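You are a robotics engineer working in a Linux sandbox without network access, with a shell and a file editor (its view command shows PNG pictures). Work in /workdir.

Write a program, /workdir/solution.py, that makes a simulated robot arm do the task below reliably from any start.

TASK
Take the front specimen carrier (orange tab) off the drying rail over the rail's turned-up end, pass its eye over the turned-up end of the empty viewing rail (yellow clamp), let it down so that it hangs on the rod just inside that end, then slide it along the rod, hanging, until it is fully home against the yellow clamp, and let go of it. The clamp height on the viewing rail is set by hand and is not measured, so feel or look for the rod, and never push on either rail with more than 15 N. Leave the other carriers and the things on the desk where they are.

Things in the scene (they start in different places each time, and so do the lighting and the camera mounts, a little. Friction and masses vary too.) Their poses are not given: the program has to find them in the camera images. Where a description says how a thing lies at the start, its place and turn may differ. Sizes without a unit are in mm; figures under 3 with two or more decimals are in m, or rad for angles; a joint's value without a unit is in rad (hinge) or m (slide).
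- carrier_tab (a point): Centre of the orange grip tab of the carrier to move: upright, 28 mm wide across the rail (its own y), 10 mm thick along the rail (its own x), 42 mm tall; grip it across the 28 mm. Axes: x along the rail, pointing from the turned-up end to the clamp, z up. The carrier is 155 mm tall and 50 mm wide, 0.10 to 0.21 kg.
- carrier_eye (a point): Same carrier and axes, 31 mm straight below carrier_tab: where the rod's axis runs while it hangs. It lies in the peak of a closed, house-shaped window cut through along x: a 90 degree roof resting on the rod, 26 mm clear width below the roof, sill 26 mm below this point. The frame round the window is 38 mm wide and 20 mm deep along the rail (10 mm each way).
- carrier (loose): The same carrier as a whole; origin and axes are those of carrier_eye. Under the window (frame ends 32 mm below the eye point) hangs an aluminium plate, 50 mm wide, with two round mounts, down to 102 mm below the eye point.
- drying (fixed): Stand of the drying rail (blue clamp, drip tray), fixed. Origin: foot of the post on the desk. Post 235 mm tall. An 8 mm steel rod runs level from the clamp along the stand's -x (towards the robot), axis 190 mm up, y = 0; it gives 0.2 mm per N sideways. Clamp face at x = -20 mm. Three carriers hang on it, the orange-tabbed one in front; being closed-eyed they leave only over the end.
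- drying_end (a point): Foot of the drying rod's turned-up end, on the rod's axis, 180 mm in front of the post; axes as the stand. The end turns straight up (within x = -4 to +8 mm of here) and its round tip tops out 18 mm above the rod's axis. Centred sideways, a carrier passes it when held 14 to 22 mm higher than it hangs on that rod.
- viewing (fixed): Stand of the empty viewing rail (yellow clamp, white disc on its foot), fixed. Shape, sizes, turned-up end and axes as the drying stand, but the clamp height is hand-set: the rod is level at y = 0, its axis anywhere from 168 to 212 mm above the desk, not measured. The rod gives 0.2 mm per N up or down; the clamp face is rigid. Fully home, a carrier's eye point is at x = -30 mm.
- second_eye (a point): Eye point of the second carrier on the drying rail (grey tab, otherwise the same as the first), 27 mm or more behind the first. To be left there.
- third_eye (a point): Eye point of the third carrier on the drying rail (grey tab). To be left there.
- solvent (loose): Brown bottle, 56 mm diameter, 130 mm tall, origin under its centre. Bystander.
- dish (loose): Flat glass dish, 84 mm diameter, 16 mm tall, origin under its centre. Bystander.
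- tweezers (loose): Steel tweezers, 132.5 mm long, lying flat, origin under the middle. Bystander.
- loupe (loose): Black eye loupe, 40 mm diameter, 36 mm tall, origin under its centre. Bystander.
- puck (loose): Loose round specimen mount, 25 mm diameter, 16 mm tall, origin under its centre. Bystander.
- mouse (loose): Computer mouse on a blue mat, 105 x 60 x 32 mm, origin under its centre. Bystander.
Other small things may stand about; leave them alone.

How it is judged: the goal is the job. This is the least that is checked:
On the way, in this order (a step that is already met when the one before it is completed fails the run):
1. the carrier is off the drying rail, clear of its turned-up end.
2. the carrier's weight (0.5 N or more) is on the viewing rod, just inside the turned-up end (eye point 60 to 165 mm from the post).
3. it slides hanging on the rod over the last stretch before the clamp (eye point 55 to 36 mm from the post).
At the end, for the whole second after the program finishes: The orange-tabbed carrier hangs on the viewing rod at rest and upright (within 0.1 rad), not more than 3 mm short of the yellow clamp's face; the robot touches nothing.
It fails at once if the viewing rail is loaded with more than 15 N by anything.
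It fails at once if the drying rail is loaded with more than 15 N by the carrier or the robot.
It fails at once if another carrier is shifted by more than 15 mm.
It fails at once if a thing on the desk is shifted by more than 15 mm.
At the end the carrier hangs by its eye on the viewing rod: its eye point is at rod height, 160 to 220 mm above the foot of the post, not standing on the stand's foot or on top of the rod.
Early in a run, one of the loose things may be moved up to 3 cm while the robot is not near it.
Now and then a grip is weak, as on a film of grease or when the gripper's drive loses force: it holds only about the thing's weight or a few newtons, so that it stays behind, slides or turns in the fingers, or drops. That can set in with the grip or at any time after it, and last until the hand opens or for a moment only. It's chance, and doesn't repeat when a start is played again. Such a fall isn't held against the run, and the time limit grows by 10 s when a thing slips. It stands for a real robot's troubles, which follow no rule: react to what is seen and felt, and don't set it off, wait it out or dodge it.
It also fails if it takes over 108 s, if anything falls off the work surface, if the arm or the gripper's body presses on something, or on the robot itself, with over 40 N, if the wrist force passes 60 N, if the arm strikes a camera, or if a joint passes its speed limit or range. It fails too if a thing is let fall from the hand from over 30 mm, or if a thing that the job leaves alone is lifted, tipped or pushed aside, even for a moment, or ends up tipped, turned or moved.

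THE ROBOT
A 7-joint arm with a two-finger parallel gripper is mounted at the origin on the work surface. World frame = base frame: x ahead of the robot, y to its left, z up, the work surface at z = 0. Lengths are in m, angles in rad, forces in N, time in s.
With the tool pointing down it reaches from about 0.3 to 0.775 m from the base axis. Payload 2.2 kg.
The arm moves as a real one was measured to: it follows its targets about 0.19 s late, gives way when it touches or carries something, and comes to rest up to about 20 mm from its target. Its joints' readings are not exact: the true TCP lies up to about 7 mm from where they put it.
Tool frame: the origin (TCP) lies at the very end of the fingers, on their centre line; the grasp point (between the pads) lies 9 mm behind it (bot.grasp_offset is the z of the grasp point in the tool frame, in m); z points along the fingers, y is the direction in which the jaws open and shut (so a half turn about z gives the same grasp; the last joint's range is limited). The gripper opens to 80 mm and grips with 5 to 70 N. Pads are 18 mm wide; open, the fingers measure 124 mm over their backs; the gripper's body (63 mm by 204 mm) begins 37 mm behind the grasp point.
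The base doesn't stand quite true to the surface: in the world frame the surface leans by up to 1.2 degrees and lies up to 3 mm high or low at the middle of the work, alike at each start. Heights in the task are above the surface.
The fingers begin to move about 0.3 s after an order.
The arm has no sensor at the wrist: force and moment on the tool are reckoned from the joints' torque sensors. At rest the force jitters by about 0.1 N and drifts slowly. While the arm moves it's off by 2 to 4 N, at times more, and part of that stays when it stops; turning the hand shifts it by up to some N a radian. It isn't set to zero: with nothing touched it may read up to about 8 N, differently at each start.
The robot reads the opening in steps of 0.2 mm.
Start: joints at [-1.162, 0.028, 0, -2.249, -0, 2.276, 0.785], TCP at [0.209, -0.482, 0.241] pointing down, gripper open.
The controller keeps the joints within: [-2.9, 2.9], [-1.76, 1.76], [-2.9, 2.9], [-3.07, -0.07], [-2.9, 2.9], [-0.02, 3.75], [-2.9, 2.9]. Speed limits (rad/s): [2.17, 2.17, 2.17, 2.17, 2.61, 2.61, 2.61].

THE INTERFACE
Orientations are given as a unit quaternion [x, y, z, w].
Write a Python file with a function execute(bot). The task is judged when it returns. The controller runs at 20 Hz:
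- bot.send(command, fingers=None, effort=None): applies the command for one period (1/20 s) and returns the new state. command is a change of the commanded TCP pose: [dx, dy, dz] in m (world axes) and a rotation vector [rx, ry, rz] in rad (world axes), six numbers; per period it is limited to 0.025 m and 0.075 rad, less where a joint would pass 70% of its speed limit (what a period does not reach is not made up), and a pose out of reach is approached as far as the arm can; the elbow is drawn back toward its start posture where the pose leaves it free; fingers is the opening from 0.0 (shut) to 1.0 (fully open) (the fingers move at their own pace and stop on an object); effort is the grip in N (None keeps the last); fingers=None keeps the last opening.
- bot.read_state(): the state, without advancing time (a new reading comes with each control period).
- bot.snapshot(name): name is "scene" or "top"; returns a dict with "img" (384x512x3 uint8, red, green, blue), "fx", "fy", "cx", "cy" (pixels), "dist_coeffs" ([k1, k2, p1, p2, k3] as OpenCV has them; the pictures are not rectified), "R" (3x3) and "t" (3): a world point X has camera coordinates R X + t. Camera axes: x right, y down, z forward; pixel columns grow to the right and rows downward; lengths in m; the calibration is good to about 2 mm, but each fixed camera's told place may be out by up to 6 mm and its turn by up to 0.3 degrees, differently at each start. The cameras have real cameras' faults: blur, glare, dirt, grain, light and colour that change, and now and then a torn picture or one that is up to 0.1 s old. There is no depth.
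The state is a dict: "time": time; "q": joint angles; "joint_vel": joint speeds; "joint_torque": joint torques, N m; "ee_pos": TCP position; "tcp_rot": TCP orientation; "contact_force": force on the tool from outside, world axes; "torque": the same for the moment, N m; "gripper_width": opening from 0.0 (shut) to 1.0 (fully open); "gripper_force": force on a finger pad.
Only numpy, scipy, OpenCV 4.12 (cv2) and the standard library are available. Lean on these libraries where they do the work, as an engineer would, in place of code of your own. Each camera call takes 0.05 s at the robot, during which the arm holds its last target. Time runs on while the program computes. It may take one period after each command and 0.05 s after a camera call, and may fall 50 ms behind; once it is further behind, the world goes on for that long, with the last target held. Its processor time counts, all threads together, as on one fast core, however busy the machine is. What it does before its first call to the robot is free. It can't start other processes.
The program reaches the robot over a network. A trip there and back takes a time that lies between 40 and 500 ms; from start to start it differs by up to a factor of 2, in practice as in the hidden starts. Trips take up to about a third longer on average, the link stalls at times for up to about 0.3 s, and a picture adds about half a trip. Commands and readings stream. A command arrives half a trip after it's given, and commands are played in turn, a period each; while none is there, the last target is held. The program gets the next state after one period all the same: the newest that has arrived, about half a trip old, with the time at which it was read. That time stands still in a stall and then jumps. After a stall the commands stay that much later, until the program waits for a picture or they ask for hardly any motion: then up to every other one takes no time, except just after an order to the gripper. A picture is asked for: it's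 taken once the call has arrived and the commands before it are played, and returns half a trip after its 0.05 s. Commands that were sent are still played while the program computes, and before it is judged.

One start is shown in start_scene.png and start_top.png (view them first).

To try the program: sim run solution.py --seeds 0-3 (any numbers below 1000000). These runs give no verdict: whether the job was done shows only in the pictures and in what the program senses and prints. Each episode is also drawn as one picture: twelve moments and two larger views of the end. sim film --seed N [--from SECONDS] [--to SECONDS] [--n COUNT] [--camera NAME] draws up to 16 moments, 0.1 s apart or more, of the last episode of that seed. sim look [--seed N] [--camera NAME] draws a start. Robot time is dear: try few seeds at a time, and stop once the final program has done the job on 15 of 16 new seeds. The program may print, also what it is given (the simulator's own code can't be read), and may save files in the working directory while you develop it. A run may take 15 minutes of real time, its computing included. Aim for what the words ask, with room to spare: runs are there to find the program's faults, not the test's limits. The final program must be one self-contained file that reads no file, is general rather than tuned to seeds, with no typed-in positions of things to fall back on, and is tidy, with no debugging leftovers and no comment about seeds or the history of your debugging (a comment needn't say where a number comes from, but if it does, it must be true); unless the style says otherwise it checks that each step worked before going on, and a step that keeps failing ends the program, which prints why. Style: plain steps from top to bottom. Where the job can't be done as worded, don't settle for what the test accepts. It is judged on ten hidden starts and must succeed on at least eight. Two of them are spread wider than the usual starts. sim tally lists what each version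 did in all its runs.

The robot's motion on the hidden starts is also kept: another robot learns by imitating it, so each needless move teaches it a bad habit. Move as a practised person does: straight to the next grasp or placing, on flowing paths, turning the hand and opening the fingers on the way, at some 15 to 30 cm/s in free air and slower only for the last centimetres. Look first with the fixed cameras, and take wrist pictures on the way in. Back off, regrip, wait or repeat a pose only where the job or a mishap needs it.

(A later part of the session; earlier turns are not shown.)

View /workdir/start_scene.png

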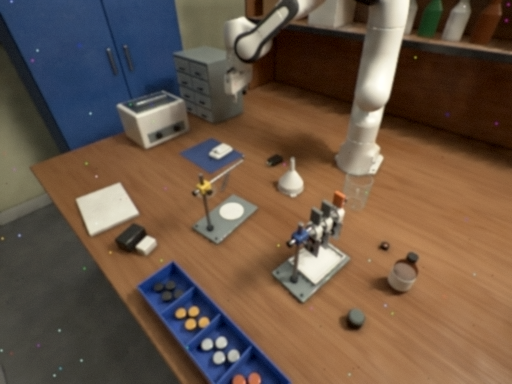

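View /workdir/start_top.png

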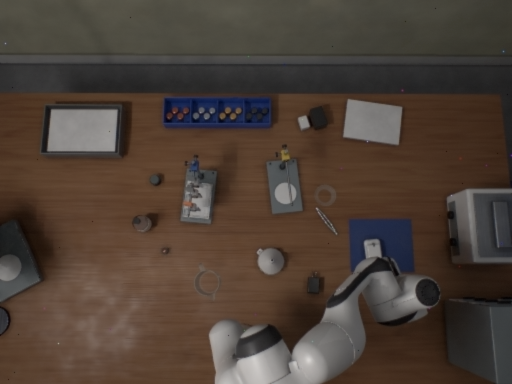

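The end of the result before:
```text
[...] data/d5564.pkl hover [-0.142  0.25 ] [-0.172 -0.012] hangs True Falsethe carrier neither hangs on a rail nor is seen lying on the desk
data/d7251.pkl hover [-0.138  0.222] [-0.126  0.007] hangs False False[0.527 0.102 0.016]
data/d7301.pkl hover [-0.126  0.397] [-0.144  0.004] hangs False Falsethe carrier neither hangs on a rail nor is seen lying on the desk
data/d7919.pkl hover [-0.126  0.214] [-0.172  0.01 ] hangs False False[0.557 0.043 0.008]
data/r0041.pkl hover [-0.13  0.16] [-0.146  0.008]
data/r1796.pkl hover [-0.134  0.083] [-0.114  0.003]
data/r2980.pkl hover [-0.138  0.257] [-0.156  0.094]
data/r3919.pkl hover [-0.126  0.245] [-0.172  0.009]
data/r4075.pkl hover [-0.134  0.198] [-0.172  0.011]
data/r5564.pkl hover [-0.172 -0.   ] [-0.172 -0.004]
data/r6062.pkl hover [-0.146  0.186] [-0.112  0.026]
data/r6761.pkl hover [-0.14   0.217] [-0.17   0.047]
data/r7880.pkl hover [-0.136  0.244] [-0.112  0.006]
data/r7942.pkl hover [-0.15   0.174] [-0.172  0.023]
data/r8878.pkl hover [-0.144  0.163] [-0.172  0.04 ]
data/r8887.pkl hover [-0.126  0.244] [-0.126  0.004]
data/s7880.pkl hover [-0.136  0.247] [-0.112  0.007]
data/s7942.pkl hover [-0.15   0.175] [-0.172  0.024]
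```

```bash
cd /workdir && export OMP_NUM_THREADS=1 OPENBLAS_NUM_THREADS=1 && tail -11 dev/rund.py > dev/lose.py && cat solution.py dev/wrap.py > dev/run.py && cat dev/run.py dev/lose.py > dev/rund.py && sim run dev/rund.py --seeds 26
```

```text
seed 26: ran (35.67 s, 1.4 s of it while the program computed)
  peaks (forces smoothed over 0.04 s; joint_speed as a share of its limit): {'wrist_N': 5.1, 'joint_speed': 0.23}
  printed:
      0.0 survey True [632.57  67.55 186.83] [ 651.7  -186.84  184.22] [-144.91  183.21] [0.14 0.17 0.08 0.07]
      6.0 locate_hand [-0.42  1.26  1.  ] [0.43 0.43]
      6.0 locate_hanging -144.9 0.00 [0.19]
      9.3 slip_on_drying_rail 0.9 [-1.24 29.16  0.  ]
    Slip: the carrier has left the fingers.
      16.1 locate_hand [-0.11  1.26  1.25] [0.4  0.44]
      16.1 locate_hanging -161.5 0.02 [0.14]
      19.3 slip_on_drying_rail 2.1 [-2.29 31.3   0.  ]
      24.2 locate_held False [-0.13  2.88  2.2 ] [-1.06 32.05 -6.21] [0.12 0.33]
      hung [-153.05    0.19   -1.18] [-0.15  0.28  6.3 ]
      home [-28.51   0.57   2.62]
      34.2 locate_hanging -31.3 0.03 [0.26]
    Done: the carrier hangs against the yellow clamp.
      id 5564 weak steps 4
seed 26 drawn, picture: /workdir/pics/film_52_26.png
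1 run
```

```bash
cd /workdir && sim run solution.py --seeds 100-105
```

```text
seed 100: ran (26.39 s, 1.16 s of it while the program computed)
  peaks (forces smoothed over 0.04 s; joint_speed as a share of its limit): {'wrist_N': 4.59, 'joint_speed': 0.3}
  printed:
    Done: the carrier hangs against the yellow clamp.
seed 101: ran (31.77 s, 1.14 s of it while the program computed)
  peaks (forces smoothed over 0.04 s; joint_speed as a share of its limit): {'wrist_N': 6.97, 'joint_speed': 0.25}
  printed:
    Slip: the carrier did not come up firmly with the hand.
    Done: the carrier hangs against the yellow clamp.
seed 102: ran (26.62 s, 1.13 s of it while the program computed)
  peaks (forces smoothed over 0.04 s; joint_speed as a share of its limit): {'wrist_N': 5.87, 'joint_speed': 0.27}
  printed:
    Done: the carrier hangs against the yellow clamp.
seed 103: ran (26.18 s, 1.19 s of it while the program computed)
  peaks (forces smoothed over 0.04 s; joint_speed as a share of its limit): {'wrist_N': 6.01, 'joint_speed': 0.23}
  printed:
    Done: the carrier hangs against the yellow clamp.
seed 104: ran (25.67 s, 1.16 s of it while the program computed)
  peaks (forces smoothed over 0.04 s; joint_speed as a share of its limit): {'wrist_N': 5.65, 'joint_speed': 0.24}
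  printed:
    Done: the carrier hangs against the yellow clamp.
seed 105: ran (33.11 s, 1.4 s of it while the program computed)
  peaks (forces smoothed over 0.04 s; joint_speed as a share of its limit): {'wrist_N': 5.01, 'joint_speed': 0.24}
  printed:
    Slip: the carrier did not come up firmly with the hand.
    Done: the carrier hangs against the yellow clamp.
seed 100 drawn, picture: /workdir/pics/film_58_100.png
seed 101 drawn, picture: /workdir/pics/film_58_101.png
seed 102 drawn, picture: /workdir/pics/film_58_102.png
seed 103 drawn, picture: /workdir/pics/film_58_103.png
seed 104 drawn, picture: /workdir/pics/film_58_104.png
seed 105 drawn, picture: /workdir/pics/film_58_105.png
6 run
```

View /workdir/pics/film_58_101.png

View /workdir/pics/film_58_105.png

```bash
cd /workdir && sim tally | tail -4
```

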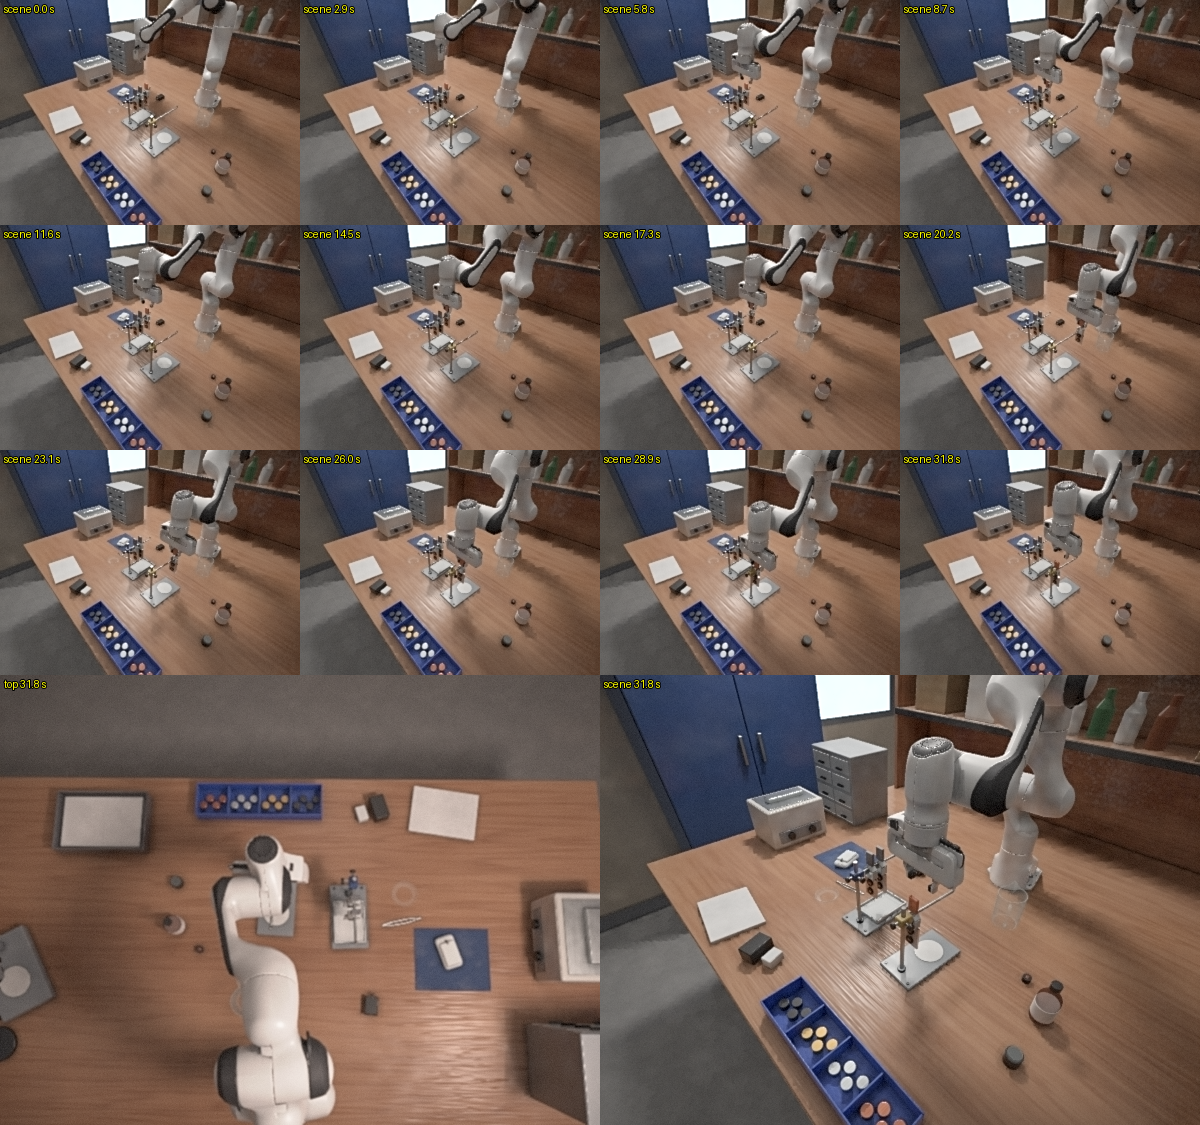

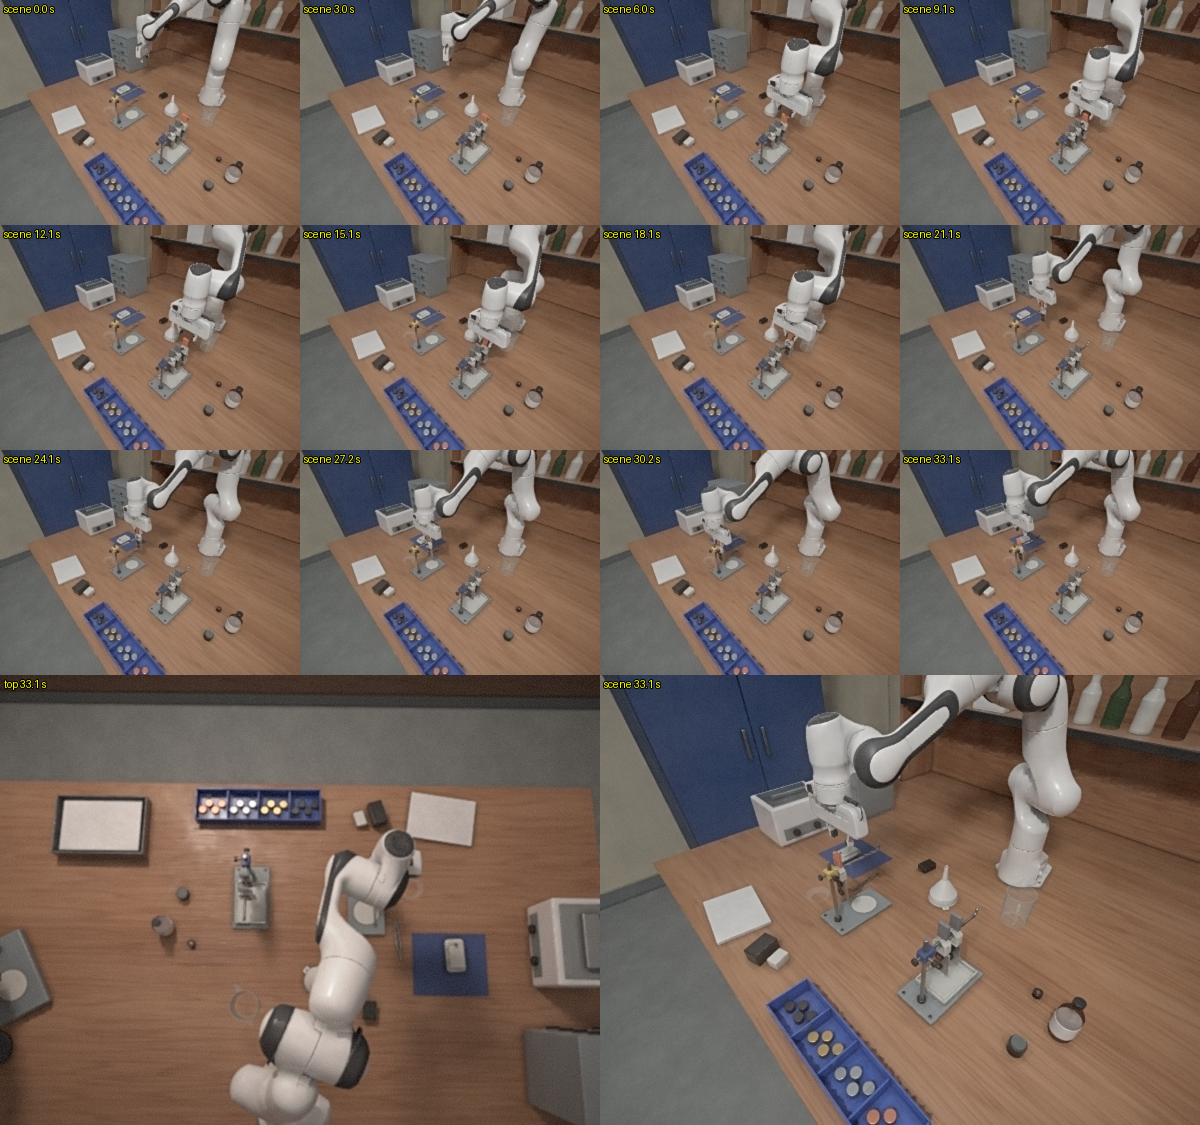

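```text
version 12, dev/rund.py: 1 runs, on seeds 26; peak wrist force 3 N, highest fall 6 mm, largest shift of a thing to be left alone 0 mm
version 13, dev/runb.py: 1 runs, on seeds 27; peak wrist force 8 N, highest fall 0 mm, largest shift of a thing to be left alone 0 mm
version 14, dev/rund.py: 1 runs, on seeds 26; peak wrist force 5 N, highest fall 3 mm, largest shift of a thing to be left alone 0 mm
version 15, solution.py as it stands: 6 runs, on seeds 100-105; peak wrist force 7 N, highest fall 0 mm, largest shift of a thing to be left alone 0 mm
```

```bash
cd /workdir && sim film --seed 105 --from 8 --to 11.5 --n 4 --camera scene; sim film --seed 101 --from 7.8 --to 11 --n 4 --camera scene
```

```text
picture: /workdir/pics/part_2_105.png
picture: /workdir/pics/part_3_101.png
```

View /workdir/pics/part_2_105.png

View /workdir/pics/part_3_101.png

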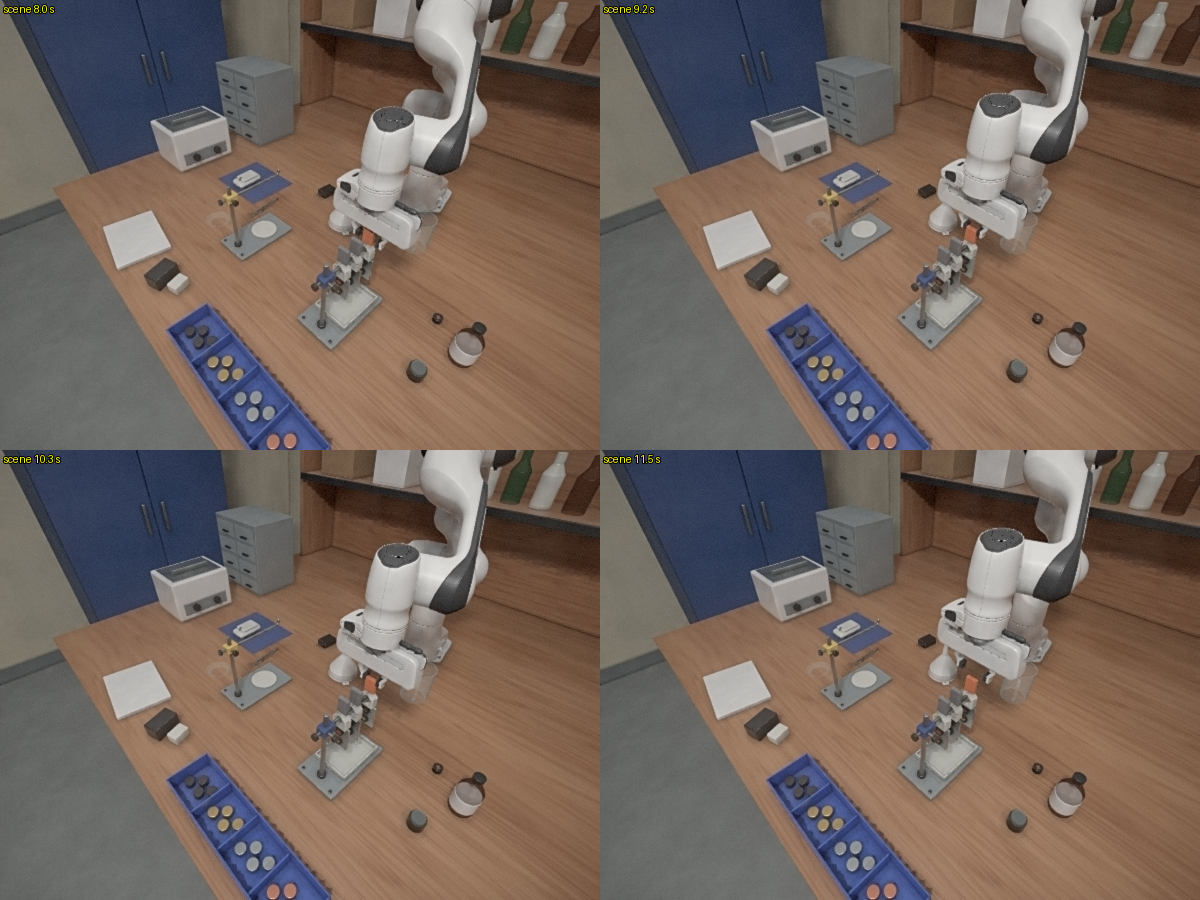

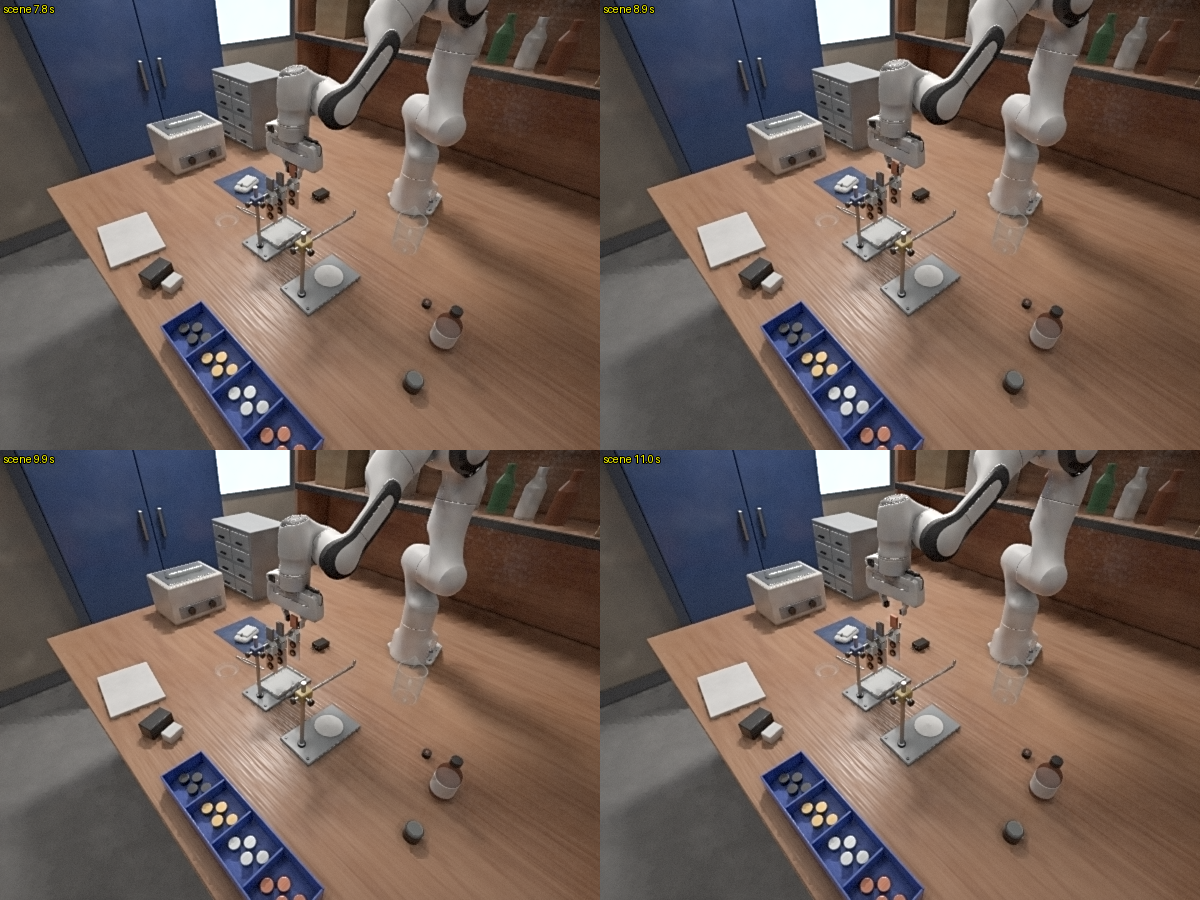

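```bash
cd /workdir && sim run solution.py --seeds 106-110
```

```text
seed 106: ran (25.44 s, 1.17 s of it while the program computed)
  peaks (forces smoothed over 0.04 s; joint_speed as a share of its limit): {'wrist_N': 4.05, 'joint_speed': 0.23}
  printed:
    Done: the carrier hangs against the yellow clamp.
seed 107: ran (27.07 s, 1.18 s of it while the program computed)
  peaks (forces smoothed over 0.04 s; joint_speed as a share of its limit): {'wrist_N': 4.59, 'joint_speed': 0.24}
  printed:
    Done: the carrier hangs against the yellow clamp.
seed 108: ran (26.97 s, 1.27 s of it while the program computed)
  peaks (forces smoothed over 0.04 s; joint_speed as a share of its limit): {'wrist_N': 4.93, 'joint_speed': 0.27}
  printed:
    Done: the carrier hangs against the yellow clamp.
seed 109: ran (26.24 s, 1.18 s of it while the program computed)
  peaks (forces smoothed over 0.04 s; joint_speed as a share of its limit): {'wrist_N': 5.37, 'joint_speed': 0.19}
  printed:
    Done: the carrier hangs against the yellow clamp.
seed 110: ran (27.96 s, 1.27 s of it while the program computed)
  peaks (forces smoothed over 0.04 s; joint_speed as a share of its limit): {'wrist_N': 3.42, 'joint_speed': 0.23}
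  printed:
    Done: the carrier hangs against the yellow clamp.
seed 106 drawn, picture: /workdir/pics/film_63_106.png
seed 107 drawn, picture: /workdir/pics/film_63_107.png
seed 108 drawn, picture: /workdir/pics/film_63_108.png
seed 109 drawn, picture: /workdir/pics/film_63_109.png
seed 110 drawn, picture: /workdir/pics/film_63_110.png
5 run
```

```bash
cd /workdir && sim run solution.py --seeds 111-115; sim tally | tail -2
```

```text
seed 111: ran (25.67 s, 1.17 s of it while the program computed)
  peaks (forces smoothed over 0.04 s; joint_speed as a share of its limit): {'wrist_N': 5.08, 'joint_speed': 0.27}
  printed:
    Done: the carrier hangs against the yellow clamp.
seed 112: ran (27.06 s, 1.35 s of it while the program computed)
  peaks (forces smoothed over 0.04 s; joint_speed as a share of its limit): {'wrist_N': 6.16, 'joint_speed': 0.31}
  printed:
    Done: the carrier hangs against the yellow clamp.
seed 113: ran (26.08 s, 1.17 s of it while the program computed)
  peaks (forces smoothed over 0.04 s; joint_speed as a share of its limit): {'wrist_N': 5.87, 'joint_speed': 0.24}
  printed:
    Done: the carrier hangs against the yellow clamp.
seed 114: ran (25.36 s, 1.15 s of it while the program computed)
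  peaks (forces smoothed over 0.04 s; joint_speed as a share of its limit): {'wrist_N': 5.7, 'joint_speed': 0.22}
  printed:
    Done: the carrier hangs against the yellow clamp.
seed 115: ran (32.38 s, 1.27 s of it while the program computed)
  peaks (forces smoothed over 0.04 s; joint_speed as a share of its limit): {'wrist_N': 7.26, 'joint_speed': 0.24}
  printed:
    Slip: the carrier has left the fingers.
    Done: the carrier hangs against the yellow clamp.
seed 111 drawn, picture: /workdir/pics/film_68_111.png
seed 112 drawn, picture: /workdir/pics/film_68_112.png
seed 113 drawn, picture: /workdir/pics/film_68_113.png
seed 114 drawn, picture: /workdir/pics/film_68_114.png
seed 115 drawn, picture: /workdir/pics/film_68_115.png
5 run
version 14, dev/rund.py: 1 runs, on seeds 26; peak wrist force 5 N, highest fall 3 mm, largest shift of a thing to be left alone 0 mm
version 15, solution.py as it stands: 16 runs, on seeds 100-115; peak wrist force 7 N, highest fall 0 mm, largest shift of a thing to be left alone 0 mm
```

```bash
cd /workdir && python - <<'E'
import cv2,glob,numpy as np
T=[]
for s in range(100,116):
    im=cv2.imread(glob.glob(f'pics/film_*_{s}.png')[0])[675:,600:]
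    c=cv2.resize(im[130:330,190:390],None,fx=2,fy=2,interpolation=cv2.INTER_CUBIC);cv2.putText(c,str(s),(5,25),0,.8,(0,255,255),2);T.append(c)
cv2.imwrite('z1.png',np.vstack([np.hstack(T[i:i+4]) for i in range(0,16,4)]))
E
python -m pyflakes solution.py 2>&1 | head; grep -n -i -E "seed|debug|pickle|open\(['\"]" solution.py
```

View /workdir/z1.png

View /workdir/pics/film_68_115.png

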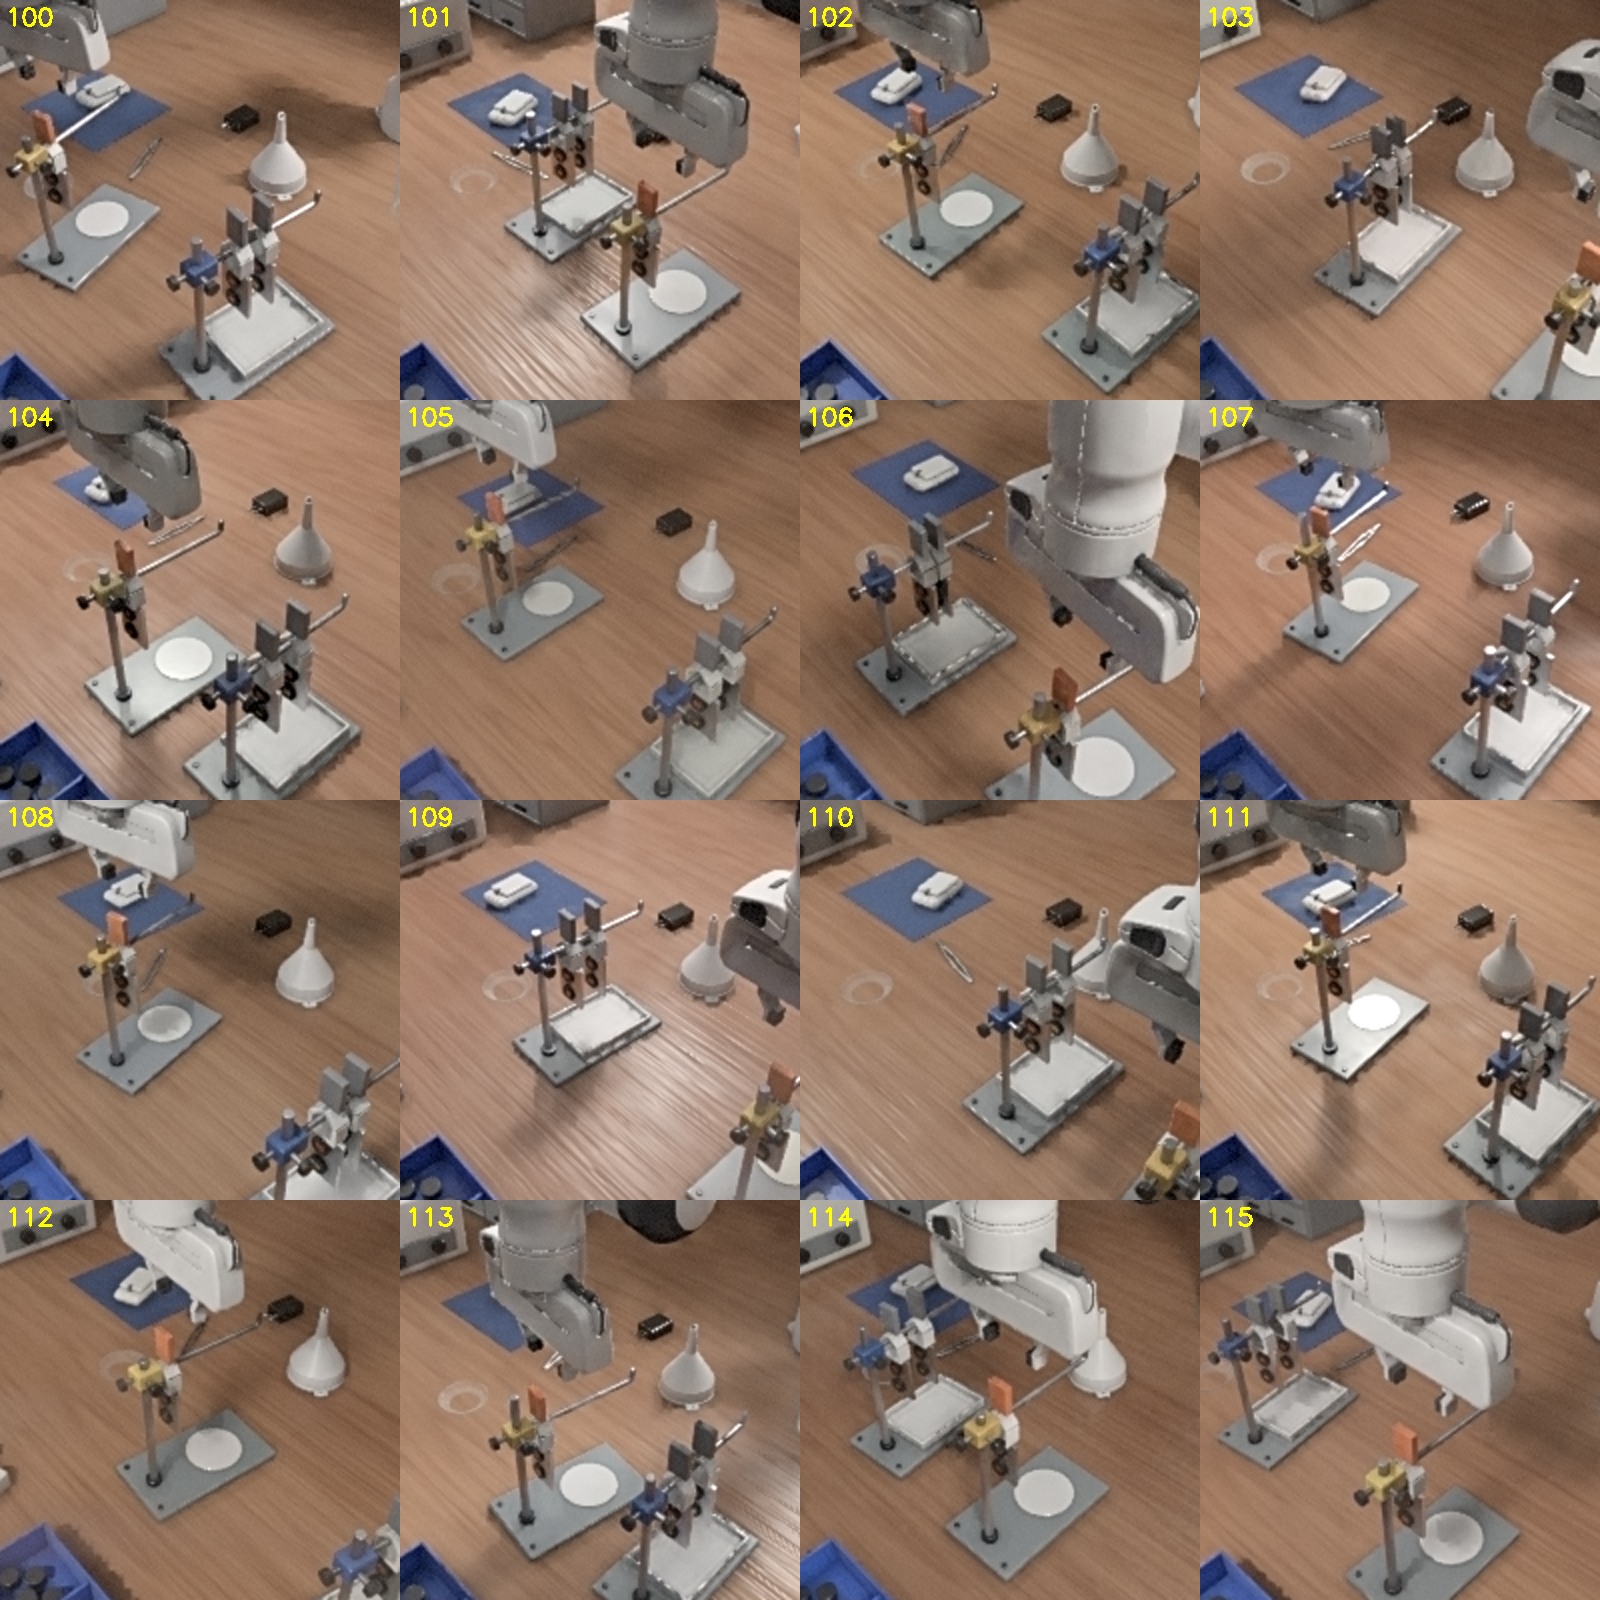

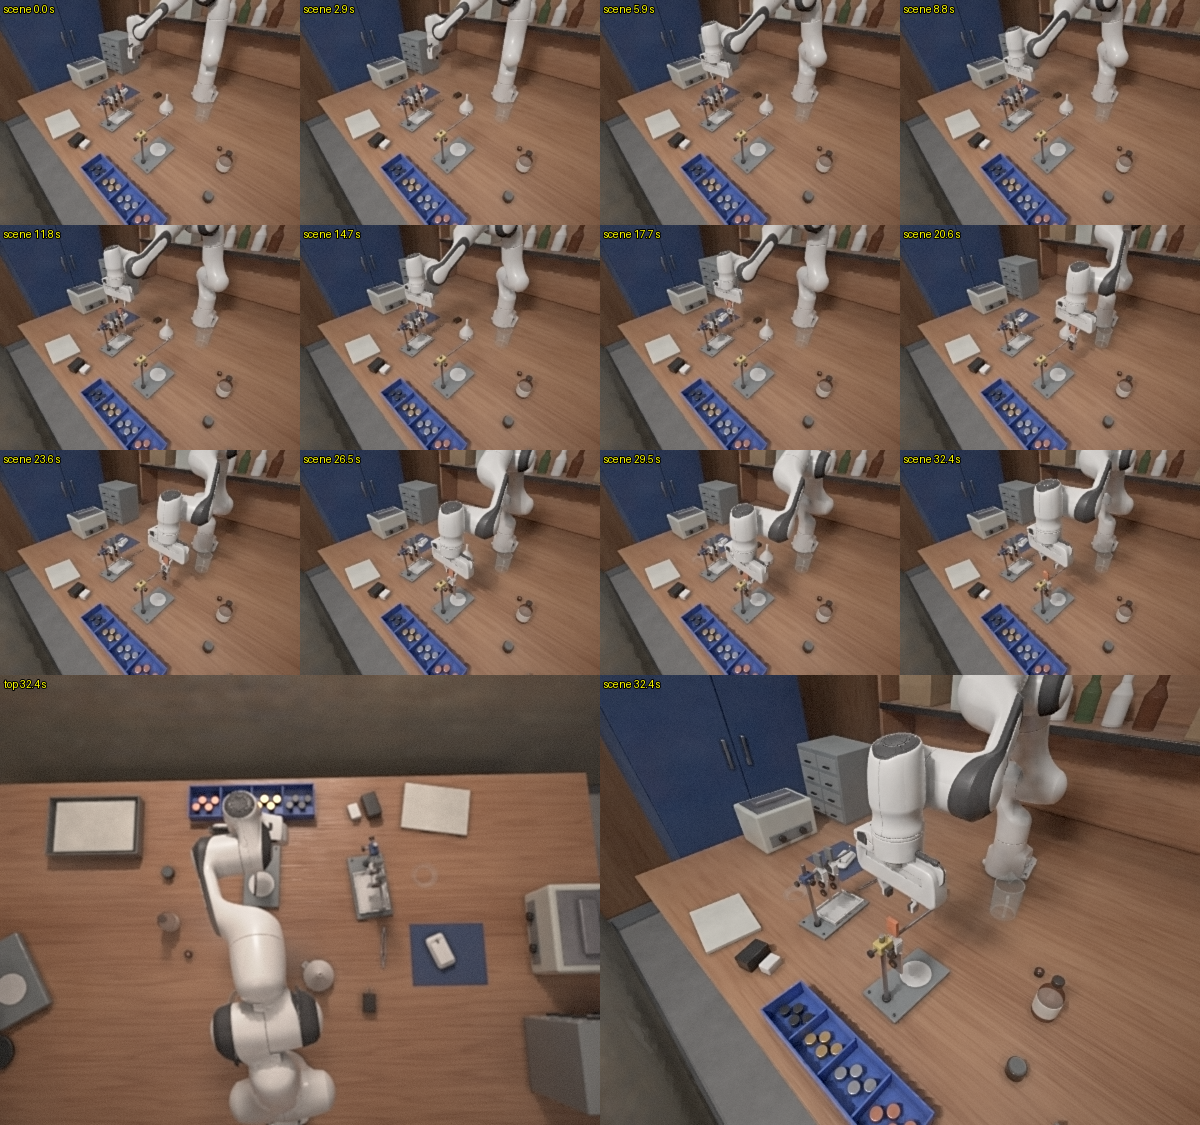

